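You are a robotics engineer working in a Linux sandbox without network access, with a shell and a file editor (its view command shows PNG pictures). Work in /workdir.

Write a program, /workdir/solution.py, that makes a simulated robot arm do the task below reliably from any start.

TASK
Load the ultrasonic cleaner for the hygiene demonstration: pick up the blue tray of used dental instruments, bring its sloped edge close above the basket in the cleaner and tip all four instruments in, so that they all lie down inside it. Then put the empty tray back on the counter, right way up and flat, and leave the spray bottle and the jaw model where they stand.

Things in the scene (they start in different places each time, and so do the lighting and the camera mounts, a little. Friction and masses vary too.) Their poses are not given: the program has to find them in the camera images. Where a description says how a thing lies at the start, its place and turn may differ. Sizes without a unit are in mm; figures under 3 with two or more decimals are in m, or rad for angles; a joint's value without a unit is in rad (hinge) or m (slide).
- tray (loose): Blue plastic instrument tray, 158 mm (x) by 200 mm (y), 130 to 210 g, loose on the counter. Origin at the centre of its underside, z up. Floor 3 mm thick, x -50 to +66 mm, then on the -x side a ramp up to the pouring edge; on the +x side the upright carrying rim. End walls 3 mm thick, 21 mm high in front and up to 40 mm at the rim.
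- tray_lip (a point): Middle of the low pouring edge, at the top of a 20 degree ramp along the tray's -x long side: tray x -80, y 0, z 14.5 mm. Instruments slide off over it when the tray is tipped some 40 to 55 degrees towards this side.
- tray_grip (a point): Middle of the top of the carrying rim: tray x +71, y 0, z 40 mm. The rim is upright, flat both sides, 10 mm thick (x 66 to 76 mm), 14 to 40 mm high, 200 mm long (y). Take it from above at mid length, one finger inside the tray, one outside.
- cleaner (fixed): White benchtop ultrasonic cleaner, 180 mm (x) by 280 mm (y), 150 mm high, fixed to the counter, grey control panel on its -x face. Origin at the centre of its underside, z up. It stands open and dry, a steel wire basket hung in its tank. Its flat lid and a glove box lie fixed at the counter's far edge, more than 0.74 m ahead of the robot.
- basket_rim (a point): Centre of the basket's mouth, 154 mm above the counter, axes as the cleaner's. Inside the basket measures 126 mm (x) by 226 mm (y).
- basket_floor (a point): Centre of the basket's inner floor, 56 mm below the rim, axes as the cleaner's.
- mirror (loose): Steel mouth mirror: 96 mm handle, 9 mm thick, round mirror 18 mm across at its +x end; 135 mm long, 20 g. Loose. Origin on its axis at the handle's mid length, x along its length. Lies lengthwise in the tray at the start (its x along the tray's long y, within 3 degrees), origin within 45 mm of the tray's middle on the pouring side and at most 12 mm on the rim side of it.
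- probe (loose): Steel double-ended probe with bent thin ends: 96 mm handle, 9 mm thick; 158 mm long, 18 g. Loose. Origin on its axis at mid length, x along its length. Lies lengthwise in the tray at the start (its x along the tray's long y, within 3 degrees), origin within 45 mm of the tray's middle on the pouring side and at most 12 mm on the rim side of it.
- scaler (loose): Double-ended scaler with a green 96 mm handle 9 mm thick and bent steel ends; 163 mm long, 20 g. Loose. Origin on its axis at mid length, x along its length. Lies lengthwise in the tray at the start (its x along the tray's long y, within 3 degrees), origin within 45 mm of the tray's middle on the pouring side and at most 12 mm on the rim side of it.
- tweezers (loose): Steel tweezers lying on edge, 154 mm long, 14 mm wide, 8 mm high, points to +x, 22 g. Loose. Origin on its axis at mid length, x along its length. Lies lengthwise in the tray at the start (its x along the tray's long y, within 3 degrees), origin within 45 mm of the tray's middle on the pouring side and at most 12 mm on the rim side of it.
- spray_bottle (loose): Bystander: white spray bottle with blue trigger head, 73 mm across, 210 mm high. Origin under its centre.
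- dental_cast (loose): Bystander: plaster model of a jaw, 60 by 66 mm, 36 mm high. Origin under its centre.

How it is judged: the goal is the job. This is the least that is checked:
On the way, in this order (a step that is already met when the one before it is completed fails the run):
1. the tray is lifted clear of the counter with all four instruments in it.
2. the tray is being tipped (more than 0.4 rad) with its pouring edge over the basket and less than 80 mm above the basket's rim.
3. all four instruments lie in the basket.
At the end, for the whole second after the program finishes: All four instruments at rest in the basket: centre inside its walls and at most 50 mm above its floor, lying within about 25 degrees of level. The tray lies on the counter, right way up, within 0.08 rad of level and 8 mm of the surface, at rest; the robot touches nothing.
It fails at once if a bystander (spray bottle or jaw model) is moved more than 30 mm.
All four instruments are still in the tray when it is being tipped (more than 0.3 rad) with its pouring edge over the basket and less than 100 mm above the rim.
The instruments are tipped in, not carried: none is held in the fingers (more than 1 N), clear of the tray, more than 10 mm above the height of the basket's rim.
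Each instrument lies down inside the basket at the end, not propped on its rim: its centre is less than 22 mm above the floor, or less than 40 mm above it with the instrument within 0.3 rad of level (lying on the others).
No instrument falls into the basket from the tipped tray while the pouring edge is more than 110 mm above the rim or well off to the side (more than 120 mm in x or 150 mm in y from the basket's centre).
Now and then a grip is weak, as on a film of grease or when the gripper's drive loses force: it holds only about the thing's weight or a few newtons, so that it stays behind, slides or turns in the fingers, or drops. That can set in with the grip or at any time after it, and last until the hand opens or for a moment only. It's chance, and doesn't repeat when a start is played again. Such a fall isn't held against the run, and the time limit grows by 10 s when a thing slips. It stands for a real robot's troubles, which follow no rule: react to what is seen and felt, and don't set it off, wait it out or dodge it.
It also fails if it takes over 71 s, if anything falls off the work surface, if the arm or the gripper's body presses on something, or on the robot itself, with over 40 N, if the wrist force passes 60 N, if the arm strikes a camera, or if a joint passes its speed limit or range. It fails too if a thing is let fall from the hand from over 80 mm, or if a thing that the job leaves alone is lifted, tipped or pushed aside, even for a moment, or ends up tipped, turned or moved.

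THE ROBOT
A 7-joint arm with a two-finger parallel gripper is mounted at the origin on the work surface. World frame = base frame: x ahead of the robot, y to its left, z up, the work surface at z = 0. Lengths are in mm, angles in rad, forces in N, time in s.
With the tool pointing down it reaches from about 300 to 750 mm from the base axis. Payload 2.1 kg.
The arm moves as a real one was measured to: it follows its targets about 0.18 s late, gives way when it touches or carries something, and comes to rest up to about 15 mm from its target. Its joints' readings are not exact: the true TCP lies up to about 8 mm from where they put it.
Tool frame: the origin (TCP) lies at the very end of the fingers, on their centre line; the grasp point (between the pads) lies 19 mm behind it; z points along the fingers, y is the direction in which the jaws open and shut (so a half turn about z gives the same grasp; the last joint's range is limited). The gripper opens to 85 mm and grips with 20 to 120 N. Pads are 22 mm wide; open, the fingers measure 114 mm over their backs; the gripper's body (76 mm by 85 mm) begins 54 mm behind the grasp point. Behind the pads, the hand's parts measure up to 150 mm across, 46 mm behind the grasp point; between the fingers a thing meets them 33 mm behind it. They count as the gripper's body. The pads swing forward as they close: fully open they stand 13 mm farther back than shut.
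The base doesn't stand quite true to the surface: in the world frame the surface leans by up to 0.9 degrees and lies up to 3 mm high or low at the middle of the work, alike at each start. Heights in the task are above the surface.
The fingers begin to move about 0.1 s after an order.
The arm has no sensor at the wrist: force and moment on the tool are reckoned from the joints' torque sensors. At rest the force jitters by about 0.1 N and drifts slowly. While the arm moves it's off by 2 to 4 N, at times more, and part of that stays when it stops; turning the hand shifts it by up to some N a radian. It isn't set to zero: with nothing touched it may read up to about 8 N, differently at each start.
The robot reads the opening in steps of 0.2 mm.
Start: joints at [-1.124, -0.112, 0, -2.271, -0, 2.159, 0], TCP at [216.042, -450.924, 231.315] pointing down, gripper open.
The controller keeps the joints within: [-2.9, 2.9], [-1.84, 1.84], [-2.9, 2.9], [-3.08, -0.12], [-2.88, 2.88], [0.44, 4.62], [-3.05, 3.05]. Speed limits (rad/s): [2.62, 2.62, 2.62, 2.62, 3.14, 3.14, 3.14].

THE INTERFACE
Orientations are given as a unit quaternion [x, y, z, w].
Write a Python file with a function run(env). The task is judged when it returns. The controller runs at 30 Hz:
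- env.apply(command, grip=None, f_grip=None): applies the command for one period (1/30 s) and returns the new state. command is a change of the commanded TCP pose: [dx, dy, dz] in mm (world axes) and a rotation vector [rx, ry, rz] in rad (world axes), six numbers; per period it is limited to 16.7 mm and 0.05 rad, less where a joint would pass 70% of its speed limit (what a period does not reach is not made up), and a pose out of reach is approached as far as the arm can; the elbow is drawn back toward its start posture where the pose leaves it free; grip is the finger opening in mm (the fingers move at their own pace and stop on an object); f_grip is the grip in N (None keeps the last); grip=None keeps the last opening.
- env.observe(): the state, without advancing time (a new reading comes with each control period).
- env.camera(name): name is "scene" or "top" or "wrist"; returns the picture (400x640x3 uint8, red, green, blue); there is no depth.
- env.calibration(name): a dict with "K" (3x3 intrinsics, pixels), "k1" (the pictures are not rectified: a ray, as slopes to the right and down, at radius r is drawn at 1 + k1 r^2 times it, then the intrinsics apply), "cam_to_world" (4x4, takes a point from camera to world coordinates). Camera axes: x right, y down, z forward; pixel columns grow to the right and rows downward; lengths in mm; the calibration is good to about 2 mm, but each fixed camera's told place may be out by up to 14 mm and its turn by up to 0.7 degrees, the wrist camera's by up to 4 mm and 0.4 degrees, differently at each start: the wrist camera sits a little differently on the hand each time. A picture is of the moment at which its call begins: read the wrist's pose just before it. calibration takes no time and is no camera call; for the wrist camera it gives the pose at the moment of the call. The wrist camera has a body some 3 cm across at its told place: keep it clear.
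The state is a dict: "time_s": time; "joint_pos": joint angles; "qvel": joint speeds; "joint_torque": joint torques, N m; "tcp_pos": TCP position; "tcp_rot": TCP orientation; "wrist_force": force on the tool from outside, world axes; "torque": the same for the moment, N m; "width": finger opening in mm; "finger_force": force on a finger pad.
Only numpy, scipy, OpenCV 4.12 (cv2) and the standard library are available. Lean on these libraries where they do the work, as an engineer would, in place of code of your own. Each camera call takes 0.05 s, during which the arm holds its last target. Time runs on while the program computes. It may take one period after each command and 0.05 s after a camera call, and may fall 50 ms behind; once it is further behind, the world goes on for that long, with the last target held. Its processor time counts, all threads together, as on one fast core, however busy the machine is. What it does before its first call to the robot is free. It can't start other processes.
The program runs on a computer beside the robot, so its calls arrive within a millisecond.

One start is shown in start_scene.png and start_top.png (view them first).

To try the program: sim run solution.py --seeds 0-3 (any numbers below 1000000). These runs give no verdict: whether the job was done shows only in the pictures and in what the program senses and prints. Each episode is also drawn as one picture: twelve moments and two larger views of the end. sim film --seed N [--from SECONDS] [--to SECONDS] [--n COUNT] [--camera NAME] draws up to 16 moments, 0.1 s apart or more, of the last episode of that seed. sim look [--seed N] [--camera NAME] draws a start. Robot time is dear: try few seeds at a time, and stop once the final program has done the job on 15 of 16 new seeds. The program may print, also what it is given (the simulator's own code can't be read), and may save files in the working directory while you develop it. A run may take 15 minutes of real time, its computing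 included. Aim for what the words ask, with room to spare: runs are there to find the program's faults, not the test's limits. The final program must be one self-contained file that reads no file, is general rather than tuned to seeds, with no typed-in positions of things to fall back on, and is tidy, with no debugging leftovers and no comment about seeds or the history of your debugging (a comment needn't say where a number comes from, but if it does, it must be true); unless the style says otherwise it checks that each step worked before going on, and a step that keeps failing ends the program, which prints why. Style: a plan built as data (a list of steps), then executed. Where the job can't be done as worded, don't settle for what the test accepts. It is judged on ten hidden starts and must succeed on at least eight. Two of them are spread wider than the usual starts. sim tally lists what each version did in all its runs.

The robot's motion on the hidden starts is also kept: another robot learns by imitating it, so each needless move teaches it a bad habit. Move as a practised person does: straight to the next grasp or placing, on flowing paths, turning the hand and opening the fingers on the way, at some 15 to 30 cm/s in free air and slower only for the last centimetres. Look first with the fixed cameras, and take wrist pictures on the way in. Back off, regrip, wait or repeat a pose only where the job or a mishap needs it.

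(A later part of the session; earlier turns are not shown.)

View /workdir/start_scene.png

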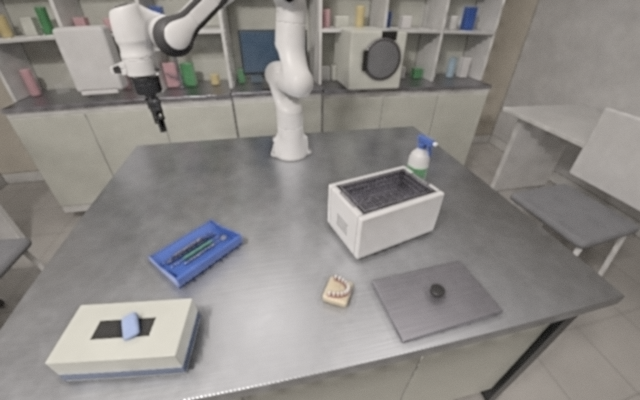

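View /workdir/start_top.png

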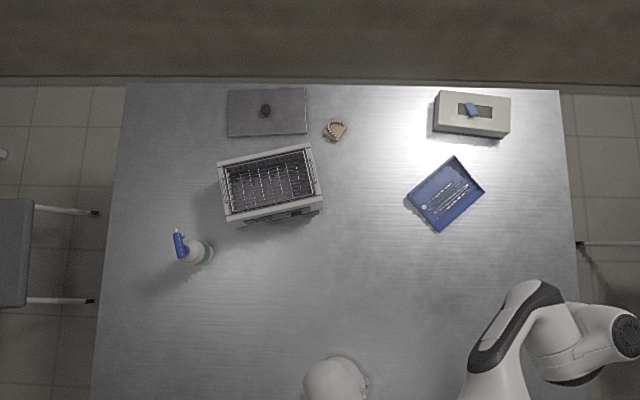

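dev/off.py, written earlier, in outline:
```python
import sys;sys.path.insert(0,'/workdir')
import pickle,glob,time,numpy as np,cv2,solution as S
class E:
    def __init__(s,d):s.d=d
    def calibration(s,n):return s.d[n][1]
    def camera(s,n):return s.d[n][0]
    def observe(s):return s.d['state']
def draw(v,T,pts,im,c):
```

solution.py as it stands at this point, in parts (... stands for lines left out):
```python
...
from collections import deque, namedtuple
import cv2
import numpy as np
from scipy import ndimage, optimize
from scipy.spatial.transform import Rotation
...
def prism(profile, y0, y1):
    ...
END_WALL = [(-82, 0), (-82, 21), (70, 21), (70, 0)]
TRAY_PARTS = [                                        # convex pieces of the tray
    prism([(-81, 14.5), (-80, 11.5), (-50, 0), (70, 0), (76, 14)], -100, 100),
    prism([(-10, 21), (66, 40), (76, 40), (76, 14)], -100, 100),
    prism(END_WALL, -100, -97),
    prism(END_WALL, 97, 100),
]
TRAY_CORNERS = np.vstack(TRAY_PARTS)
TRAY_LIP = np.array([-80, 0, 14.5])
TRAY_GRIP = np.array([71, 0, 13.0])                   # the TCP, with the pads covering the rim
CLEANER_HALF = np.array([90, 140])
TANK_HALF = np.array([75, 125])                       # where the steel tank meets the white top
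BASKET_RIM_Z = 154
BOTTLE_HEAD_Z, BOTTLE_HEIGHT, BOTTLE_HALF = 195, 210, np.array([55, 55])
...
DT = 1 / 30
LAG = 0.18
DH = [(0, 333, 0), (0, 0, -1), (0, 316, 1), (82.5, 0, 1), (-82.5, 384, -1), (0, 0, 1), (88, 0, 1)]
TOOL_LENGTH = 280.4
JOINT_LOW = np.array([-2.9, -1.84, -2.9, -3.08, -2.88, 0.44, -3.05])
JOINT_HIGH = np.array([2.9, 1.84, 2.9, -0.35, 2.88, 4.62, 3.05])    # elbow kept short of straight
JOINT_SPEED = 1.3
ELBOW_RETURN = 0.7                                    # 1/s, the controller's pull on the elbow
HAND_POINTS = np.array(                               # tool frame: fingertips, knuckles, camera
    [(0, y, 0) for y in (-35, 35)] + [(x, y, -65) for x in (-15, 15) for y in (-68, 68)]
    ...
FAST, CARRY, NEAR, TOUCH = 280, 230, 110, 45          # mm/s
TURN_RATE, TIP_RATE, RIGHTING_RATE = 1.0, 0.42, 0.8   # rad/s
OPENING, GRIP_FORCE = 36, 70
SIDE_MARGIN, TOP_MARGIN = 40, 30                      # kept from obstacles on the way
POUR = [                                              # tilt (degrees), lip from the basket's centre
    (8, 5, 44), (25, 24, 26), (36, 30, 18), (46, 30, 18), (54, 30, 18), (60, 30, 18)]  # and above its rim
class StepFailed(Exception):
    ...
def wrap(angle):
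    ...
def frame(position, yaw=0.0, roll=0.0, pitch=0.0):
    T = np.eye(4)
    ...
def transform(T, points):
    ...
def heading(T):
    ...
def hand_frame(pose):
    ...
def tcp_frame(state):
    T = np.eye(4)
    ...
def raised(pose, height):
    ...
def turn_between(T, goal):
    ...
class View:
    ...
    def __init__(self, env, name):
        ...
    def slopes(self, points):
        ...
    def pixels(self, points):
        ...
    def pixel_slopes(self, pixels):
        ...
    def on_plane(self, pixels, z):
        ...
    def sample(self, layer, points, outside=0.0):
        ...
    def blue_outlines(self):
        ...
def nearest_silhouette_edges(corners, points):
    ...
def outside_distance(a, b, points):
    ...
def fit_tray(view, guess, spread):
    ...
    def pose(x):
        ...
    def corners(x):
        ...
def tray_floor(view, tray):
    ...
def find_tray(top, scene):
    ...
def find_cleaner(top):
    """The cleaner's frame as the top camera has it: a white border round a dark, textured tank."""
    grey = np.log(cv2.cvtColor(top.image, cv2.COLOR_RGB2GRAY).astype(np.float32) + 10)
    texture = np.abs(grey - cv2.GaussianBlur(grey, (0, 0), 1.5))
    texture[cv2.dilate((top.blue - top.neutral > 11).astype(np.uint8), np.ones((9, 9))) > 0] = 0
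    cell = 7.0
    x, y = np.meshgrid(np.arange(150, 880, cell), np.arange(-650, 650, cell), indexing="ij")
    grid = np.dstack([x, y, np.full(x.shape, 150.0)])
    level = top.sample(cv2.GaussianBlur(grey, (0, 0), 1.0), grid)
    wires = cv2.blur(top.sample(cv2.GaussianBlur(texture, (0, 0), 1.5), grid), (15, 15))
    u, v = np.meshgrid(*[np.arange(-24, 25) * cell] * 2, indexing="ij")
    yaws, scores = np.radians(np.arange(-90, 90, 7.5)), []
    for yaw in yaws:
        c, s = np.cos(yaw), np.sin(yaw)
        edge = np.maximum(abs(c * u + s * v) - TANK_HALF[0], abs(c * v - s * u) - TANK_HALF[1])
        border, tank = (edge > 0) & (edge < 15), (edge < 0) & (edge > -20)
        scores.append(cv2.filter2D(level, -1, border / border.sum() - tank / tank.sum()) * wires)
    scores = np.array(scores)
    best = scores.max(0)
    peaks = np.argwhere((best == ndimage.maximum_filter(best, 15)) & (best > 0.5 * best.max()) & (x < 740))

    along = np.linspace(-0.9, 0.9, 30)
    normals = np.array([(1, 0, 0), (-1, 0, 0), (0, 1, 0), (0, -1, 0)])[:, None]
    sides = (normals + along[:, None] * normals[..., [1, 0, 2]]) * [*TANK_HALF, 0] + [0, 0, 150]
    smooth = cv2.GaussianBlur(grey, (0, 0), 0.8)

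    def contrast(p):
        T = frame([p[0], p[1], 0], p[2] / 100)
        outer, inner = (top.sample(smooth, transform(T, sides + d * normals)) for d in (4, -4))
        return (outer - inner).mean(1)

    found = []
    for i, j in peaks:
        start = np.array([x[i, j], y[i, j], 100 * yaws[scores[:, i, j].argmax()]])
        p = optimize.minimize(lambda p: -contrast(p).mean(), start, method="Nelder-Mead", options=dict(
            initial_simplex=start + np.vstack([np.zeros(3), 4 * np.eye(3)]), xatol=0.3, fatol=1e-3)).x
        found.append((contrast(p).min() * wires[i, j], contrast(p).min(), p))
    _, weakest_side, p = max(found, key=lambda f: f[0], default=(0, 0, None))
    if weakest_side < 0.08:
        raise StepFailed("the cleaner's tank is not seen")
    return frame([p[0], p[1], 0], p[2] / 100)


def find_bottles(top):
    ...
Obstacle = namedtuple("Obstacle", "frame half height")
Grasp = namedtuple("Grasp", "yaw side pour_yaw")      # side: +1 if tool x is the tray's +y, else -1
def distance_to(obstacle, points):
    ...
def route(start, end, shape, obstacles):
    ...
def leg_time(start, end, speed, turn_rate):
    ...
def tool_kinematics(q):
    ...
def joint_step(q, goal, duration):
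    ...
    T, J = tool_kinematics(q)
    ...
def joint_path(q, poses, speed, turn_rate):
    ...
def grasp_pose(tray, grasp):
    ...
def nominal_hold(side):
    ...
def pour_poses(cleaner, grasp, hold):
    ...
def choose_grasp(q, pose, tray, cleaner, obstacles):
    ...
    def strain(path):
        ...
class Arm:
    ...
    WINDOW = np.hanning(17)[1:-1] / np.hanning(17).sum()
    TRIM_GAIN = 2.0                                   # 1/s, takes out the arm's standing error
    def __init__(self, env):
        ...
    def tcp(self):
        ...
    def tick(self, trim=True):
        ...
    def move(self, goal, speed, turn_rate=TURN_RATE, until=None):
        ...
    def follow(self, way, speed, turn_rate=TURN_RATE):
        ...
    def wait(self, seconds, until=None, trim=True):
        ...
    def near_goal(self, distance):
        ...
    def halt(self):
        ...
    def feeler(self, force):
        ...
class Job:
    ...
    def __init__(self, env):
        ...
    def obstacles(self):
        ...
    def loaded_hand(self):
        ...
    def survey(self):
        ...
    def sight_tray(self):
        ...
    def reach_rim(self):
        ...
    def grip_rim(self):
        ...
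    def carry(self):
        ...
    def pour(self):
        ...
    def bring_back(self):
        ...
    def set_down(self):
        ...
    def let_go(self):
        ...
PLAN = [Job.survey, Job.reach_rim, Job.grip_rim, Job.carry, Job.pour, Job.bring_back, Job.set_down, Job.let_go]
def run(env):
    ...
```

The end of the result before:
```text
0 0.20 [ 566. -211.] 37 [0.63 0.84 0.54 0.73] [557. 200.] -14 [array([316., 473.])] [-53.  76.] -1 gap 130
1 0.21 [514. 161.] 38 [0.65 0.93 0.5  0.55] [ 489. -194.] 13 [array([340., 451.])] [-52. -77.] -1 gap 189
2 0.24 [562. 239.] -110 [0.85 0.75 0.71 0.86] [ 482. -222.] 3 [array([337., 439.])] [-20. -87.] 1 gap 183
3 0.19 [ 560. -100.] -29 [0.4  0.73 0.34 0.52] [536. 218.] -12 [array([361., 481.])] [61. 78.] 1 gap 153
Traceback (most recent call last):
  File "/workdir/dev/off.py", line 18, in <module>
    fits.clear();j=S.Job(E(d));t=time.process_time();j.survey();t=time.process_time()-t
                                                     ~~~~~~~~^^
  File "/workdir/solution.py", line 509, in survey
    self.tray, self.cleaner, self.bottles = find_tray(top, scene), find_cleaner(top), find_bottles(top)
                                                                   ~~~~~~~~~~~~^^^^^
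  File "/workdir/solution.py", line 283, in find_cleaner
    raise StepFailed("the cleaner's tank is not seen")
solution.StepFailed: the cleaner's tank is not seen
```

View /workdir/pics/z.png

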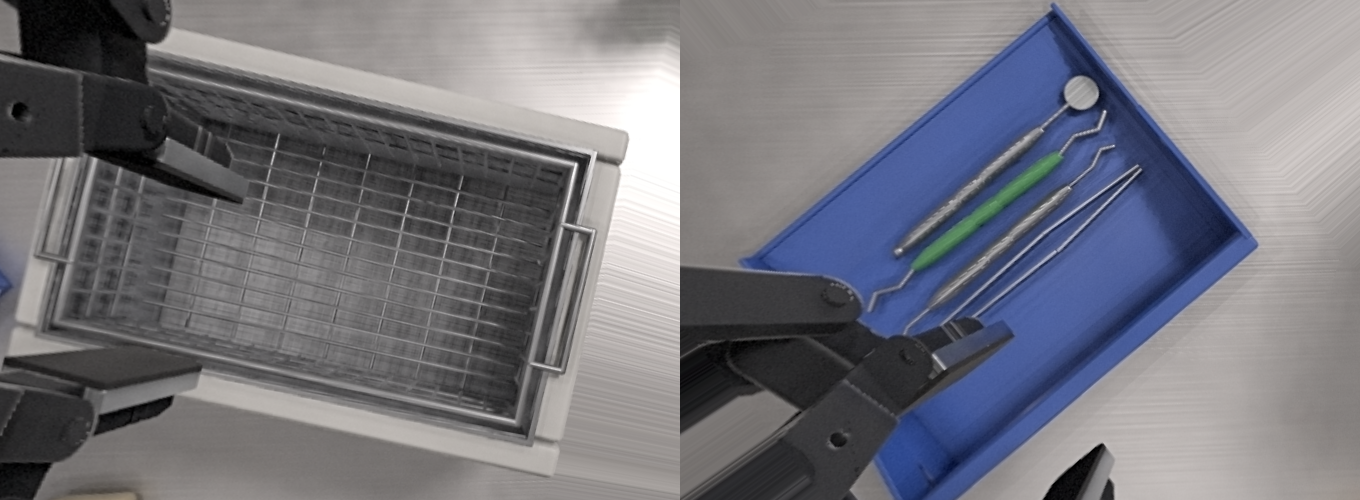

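```bash
cd /workdir; sed -i 's/weakest_side < 0.08/weakest_side < -9/' solution.py; python3 dev/off.py; cat > dev/p3.py <<'E'
import sys;sys.path.insert(0,'dev')
from off import *
out=[]
for k,d in enumerate(D):
    v=S.View(E(d),'top');T=S.find_cleaner(v)
    x,y=np.meshgrid(np.arange(-120,120,.8),np.arange(-170,170,.8),indexing='ij')
    im=v.sample(v.image[:,:,::-1].copy(),S.transform(T,np.dstack([x,y,x*0+150])))
    for a in(-75,75):
        for b in(-125,125):cv2.circle(im,(int((b+170)/.8),int((a+120)/.8)),2,(0,0,255),-1)
    out.append(im)
cv2.imwrite('pics/z2.png',np.vstack([np.hstack(out[i:i+4]) for i in range(0,20,4)]))
E
python3 dev/p3.py
```

View /workdir/pics/z2.png

View /workdir/pics/z.png

```text
0 0.19 [ 566. -211.] 37 [0.63 0.84 0.54 0.73] [557. 200.] -14 [array([316., 473.])] [-53.  76.] -1 gap 130
1 0.23 [514. 161.] 38 [0.65 0.93 0.5  0.55] [ 489. -194.] 13 [array([340., 451.])] [-52. -77.] -1 gap 189
2 0.23 [562. 239.] -110 [0.85 0.75 0.71 0.86] [ 482. -222.] 3 [array([337., 439.])] [-20. -87.] 1 gap 183
3 0.21 [ 560. -100.] -29 [0.4  0.73 0.34 0.52] [536. 218.] -12 [array([361., 481.])] [61. 78.] 1 gap 153
4 0.23 [ 504. -278.] 51 [0.73 0.48 0.82 0.31] [533. 105.] -13 [array([ 161., -717.]), array([300., 455.]), array([ 223., -402.]), array([455., 249.])] [-39.  77.] -1 gap 109
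5 0.23 [510. 154.] 49 [0.51 0.84 0.4  0.72] [ 471. -215.] -7 [array([314., 484.])] [-41. -97.] -1 gap 225
6 0.23 [ 629. -103.] -152 [0.69 0.46 0.48 0.81] [534. 202.] -3 [array([304., 435.])] [-62. -93.] 1 gap 105
7 0.23 [418. 319.] 80 [0.82 0.46 0.59 0.3 ] [ 498. -173.] -8 [array([278., 486.])] [-10. -90.] -1 gap 342
8 0.22 [ 595. -138.] -156 [0.68 0.36 0.49 0.44] [ 186. -504.] 61 [array([267., 425.]), array([ 214., -852.]), array([396., 884.])] [ -66. -209.] 1 gap 308
9 0.19 [486. 138.] -34 [0.56 0.7  0.72 0.59] [ 548. -163.] 8 [array([381., 482.])] [ 56. -82.] 1 gap 27
10 0.22 [459. -67.] 69 [0.64 0.91 0.7  0.68] [ 190. -475.] 63 [array([333., 468.]), array([ 105., -350.])] [-21. -27.] -1 gap 397
11 0.21 [ 546. -153.] 120 [0.61 0.62 0.82 0.37] [568. 194.] -11 [array([287., 414.])] [30. 79.] -1 gap 89
12 0.21 [431. 279.] -35 [0.69 0.53 0.67 0.26] [ 499. -222.] -10 [array([362., 454.])] [  55. -100.] 1 gap 210
13 0.25 [524. 151.] 138 [0.4  0.48 0.48 0.38] [ 492. -145.] -7 [array([327., 468.])] [48. 83.] -1 gap 101
14 0.22 [473. 142.] 117 [0.44 0.   0.45 0.  ] [ 529. -188.] 11 [array([346., 450.])] [ 27. -79.] -1 gap 194
15 0.18 [ 474. -232.] 142 [0.5  0.51 0.53 0.37] [551. 244.] -13 [array([303., 415.])] [52. 77.] -1 gap 269
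16 0.22 [499.  94.] 73 [0.61 0.88 0.5  0.68] [ 517. -259.] -4 [array([340., 417.]), array([453., 941.])] [-17. -94.] -1 gap 211
17 0.20 [ 498. -195.] -130 [0.24 0.31 0.34 0.56] [546. 202.] -4 [array([ 218., -118.]), array([278., 128.])] [-40. -94.] 1 gap 254
18 0.22 [449. 287.] -123 [0.83 0.55 0.6  0.84] [ 508. -189.] 25 [array([263., 419.]), array([ 595., -107.])] [147. 115.] -1 gap 193
19 0.22 [439. 333.] -166 [0.46 0.14 0.44 0.36] [ 510. -170.] -13 [array([307., 467.])] [104.  77.] -1 gap 241
```

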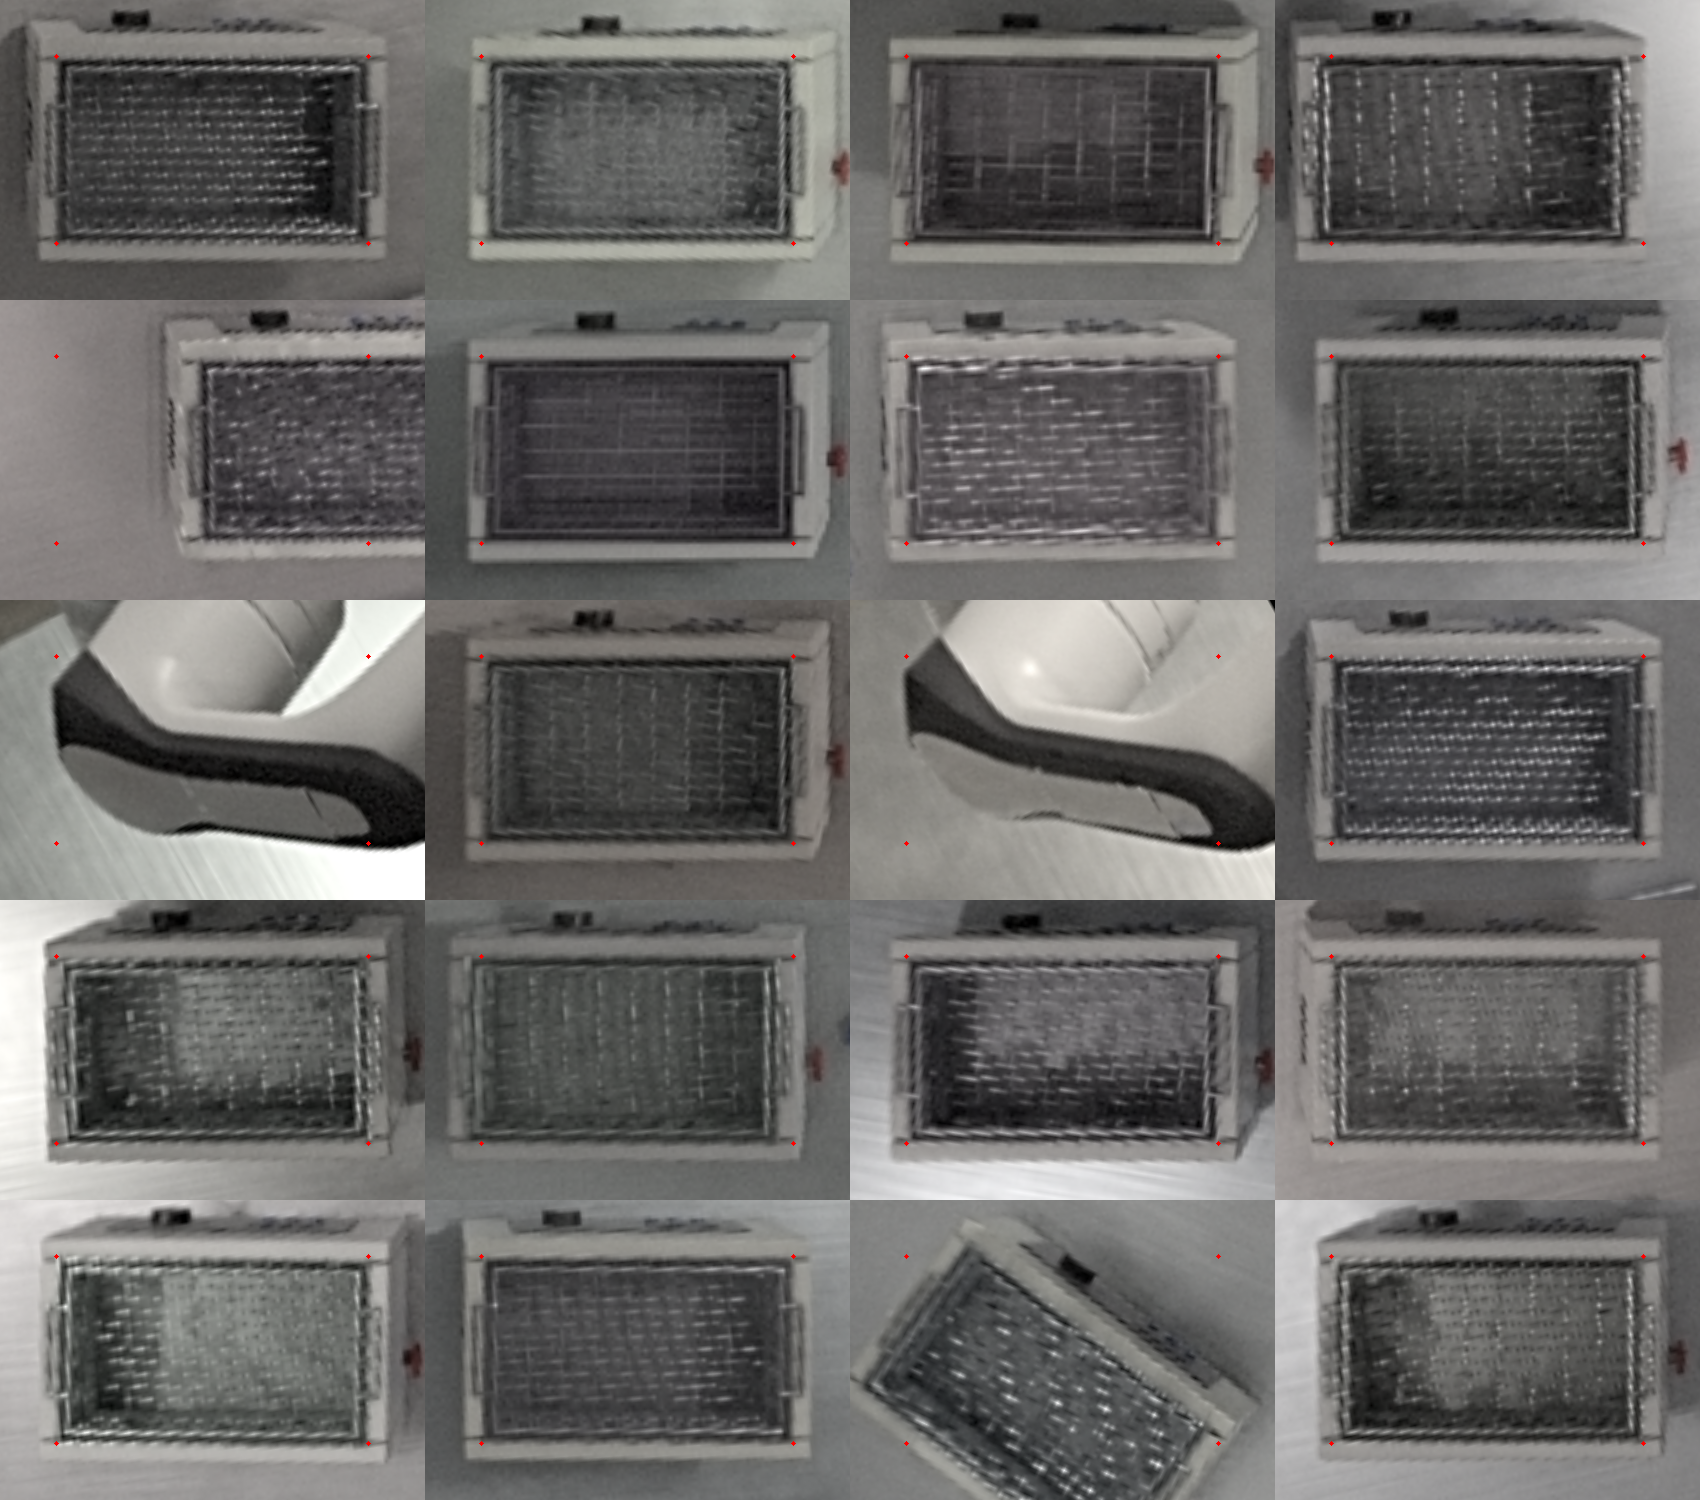

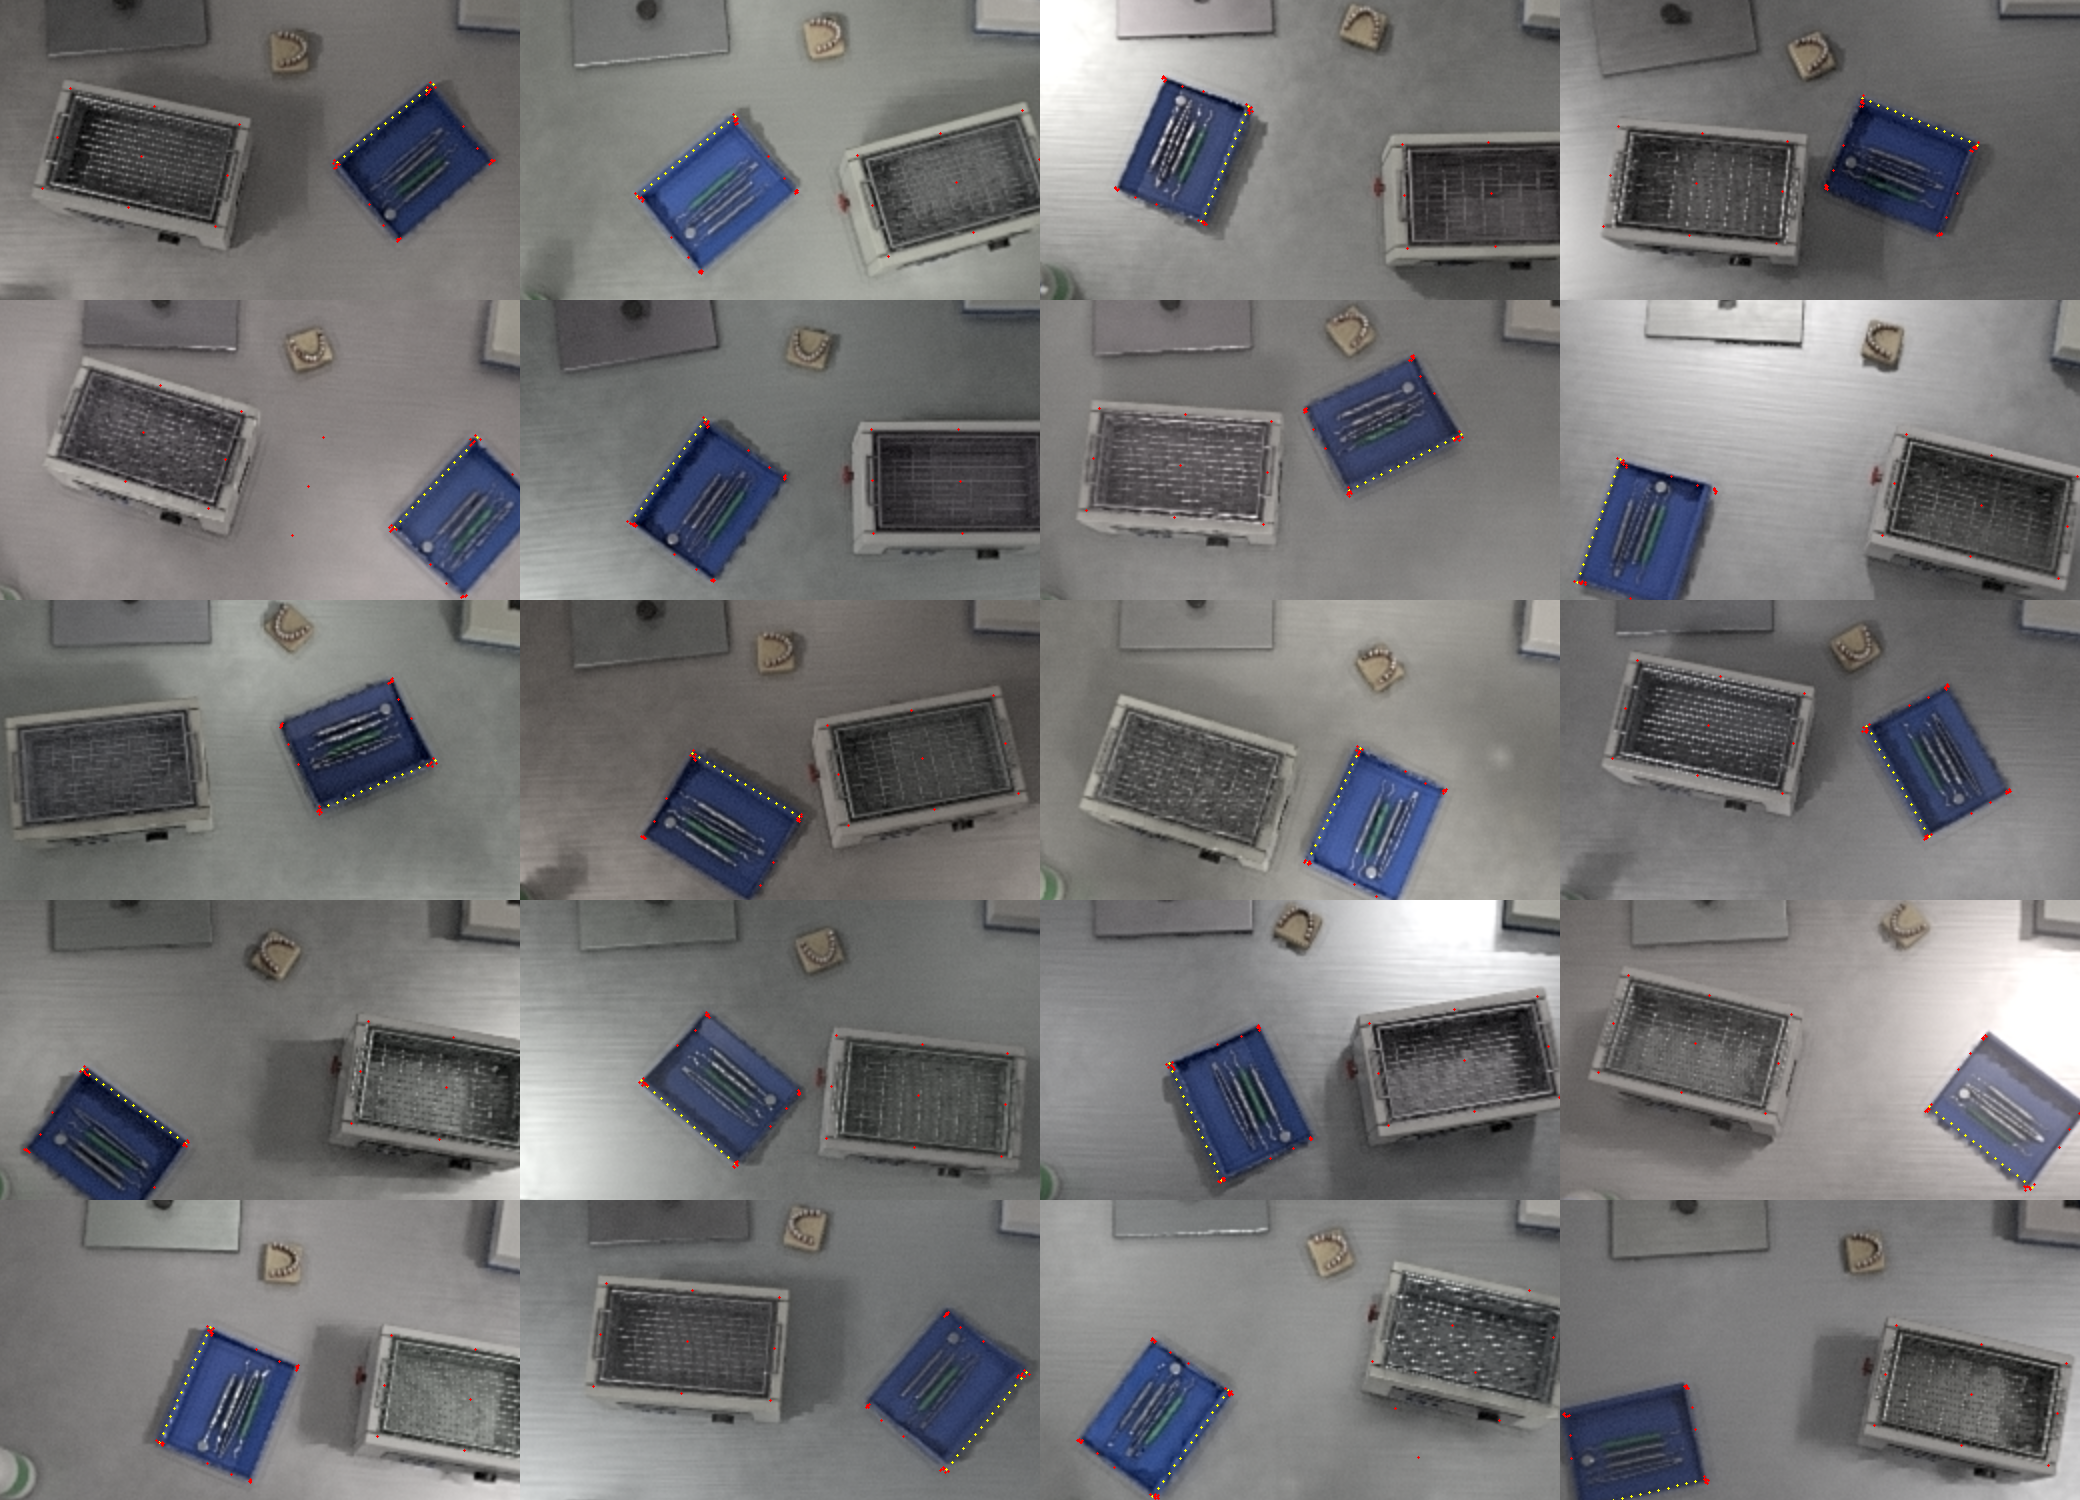

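```bash
cd /workdir; cat > dev/p4.py <<'E'
import sys;sys.path.insert(0,'dev')
from off import *
out=[]
for k in (3,13,14,15,17,19,8,6):
    d=D[k];T=S.find_tray(S.View(E(d),'top'),S.View(E(d),'scene'));row=[]
    for c in('top','scene'):
        v=S.View(E(d),c);u,w=v.pixels(T[:3,3]).astype(int);f=v.image.astype(np.float32)
        m=np.median((f/(f.sum(2,keepdims=True)+1))[100:350:4,150:500:4].reshape(-1,3),0);f=f/(3*m)
        b=cv2.GaussianBlur(f[...,2]-np.maximum(f[...,0],f[...,1]),(0,0),.8)
        b2=b/cv2.GaussianBlur(f[...,2]+20,(0,0),.8)
        cr=lambda i:cv2.resize(i[w-50:w+50,u-60:u+60],None,fx=2.5,fy=2.5,interpolation=cv2.INTER_NEAREST)
        cm=lambda x:cv2.applyColorMap(np.clip(x,0,255).astype(np.uint8),cv2.COLORMAP_JET)
        row+=[cr(v.image[:,:,::-1]),cr(cm(b*4+30)),cr(cm(b2*500+30))]
    out.append(np.hstack(row))
cv2.imwrite('pics/z2.png',np.vstack(out))
E
python3 dev/p4.py
```

View /workdir/pics/z2.png

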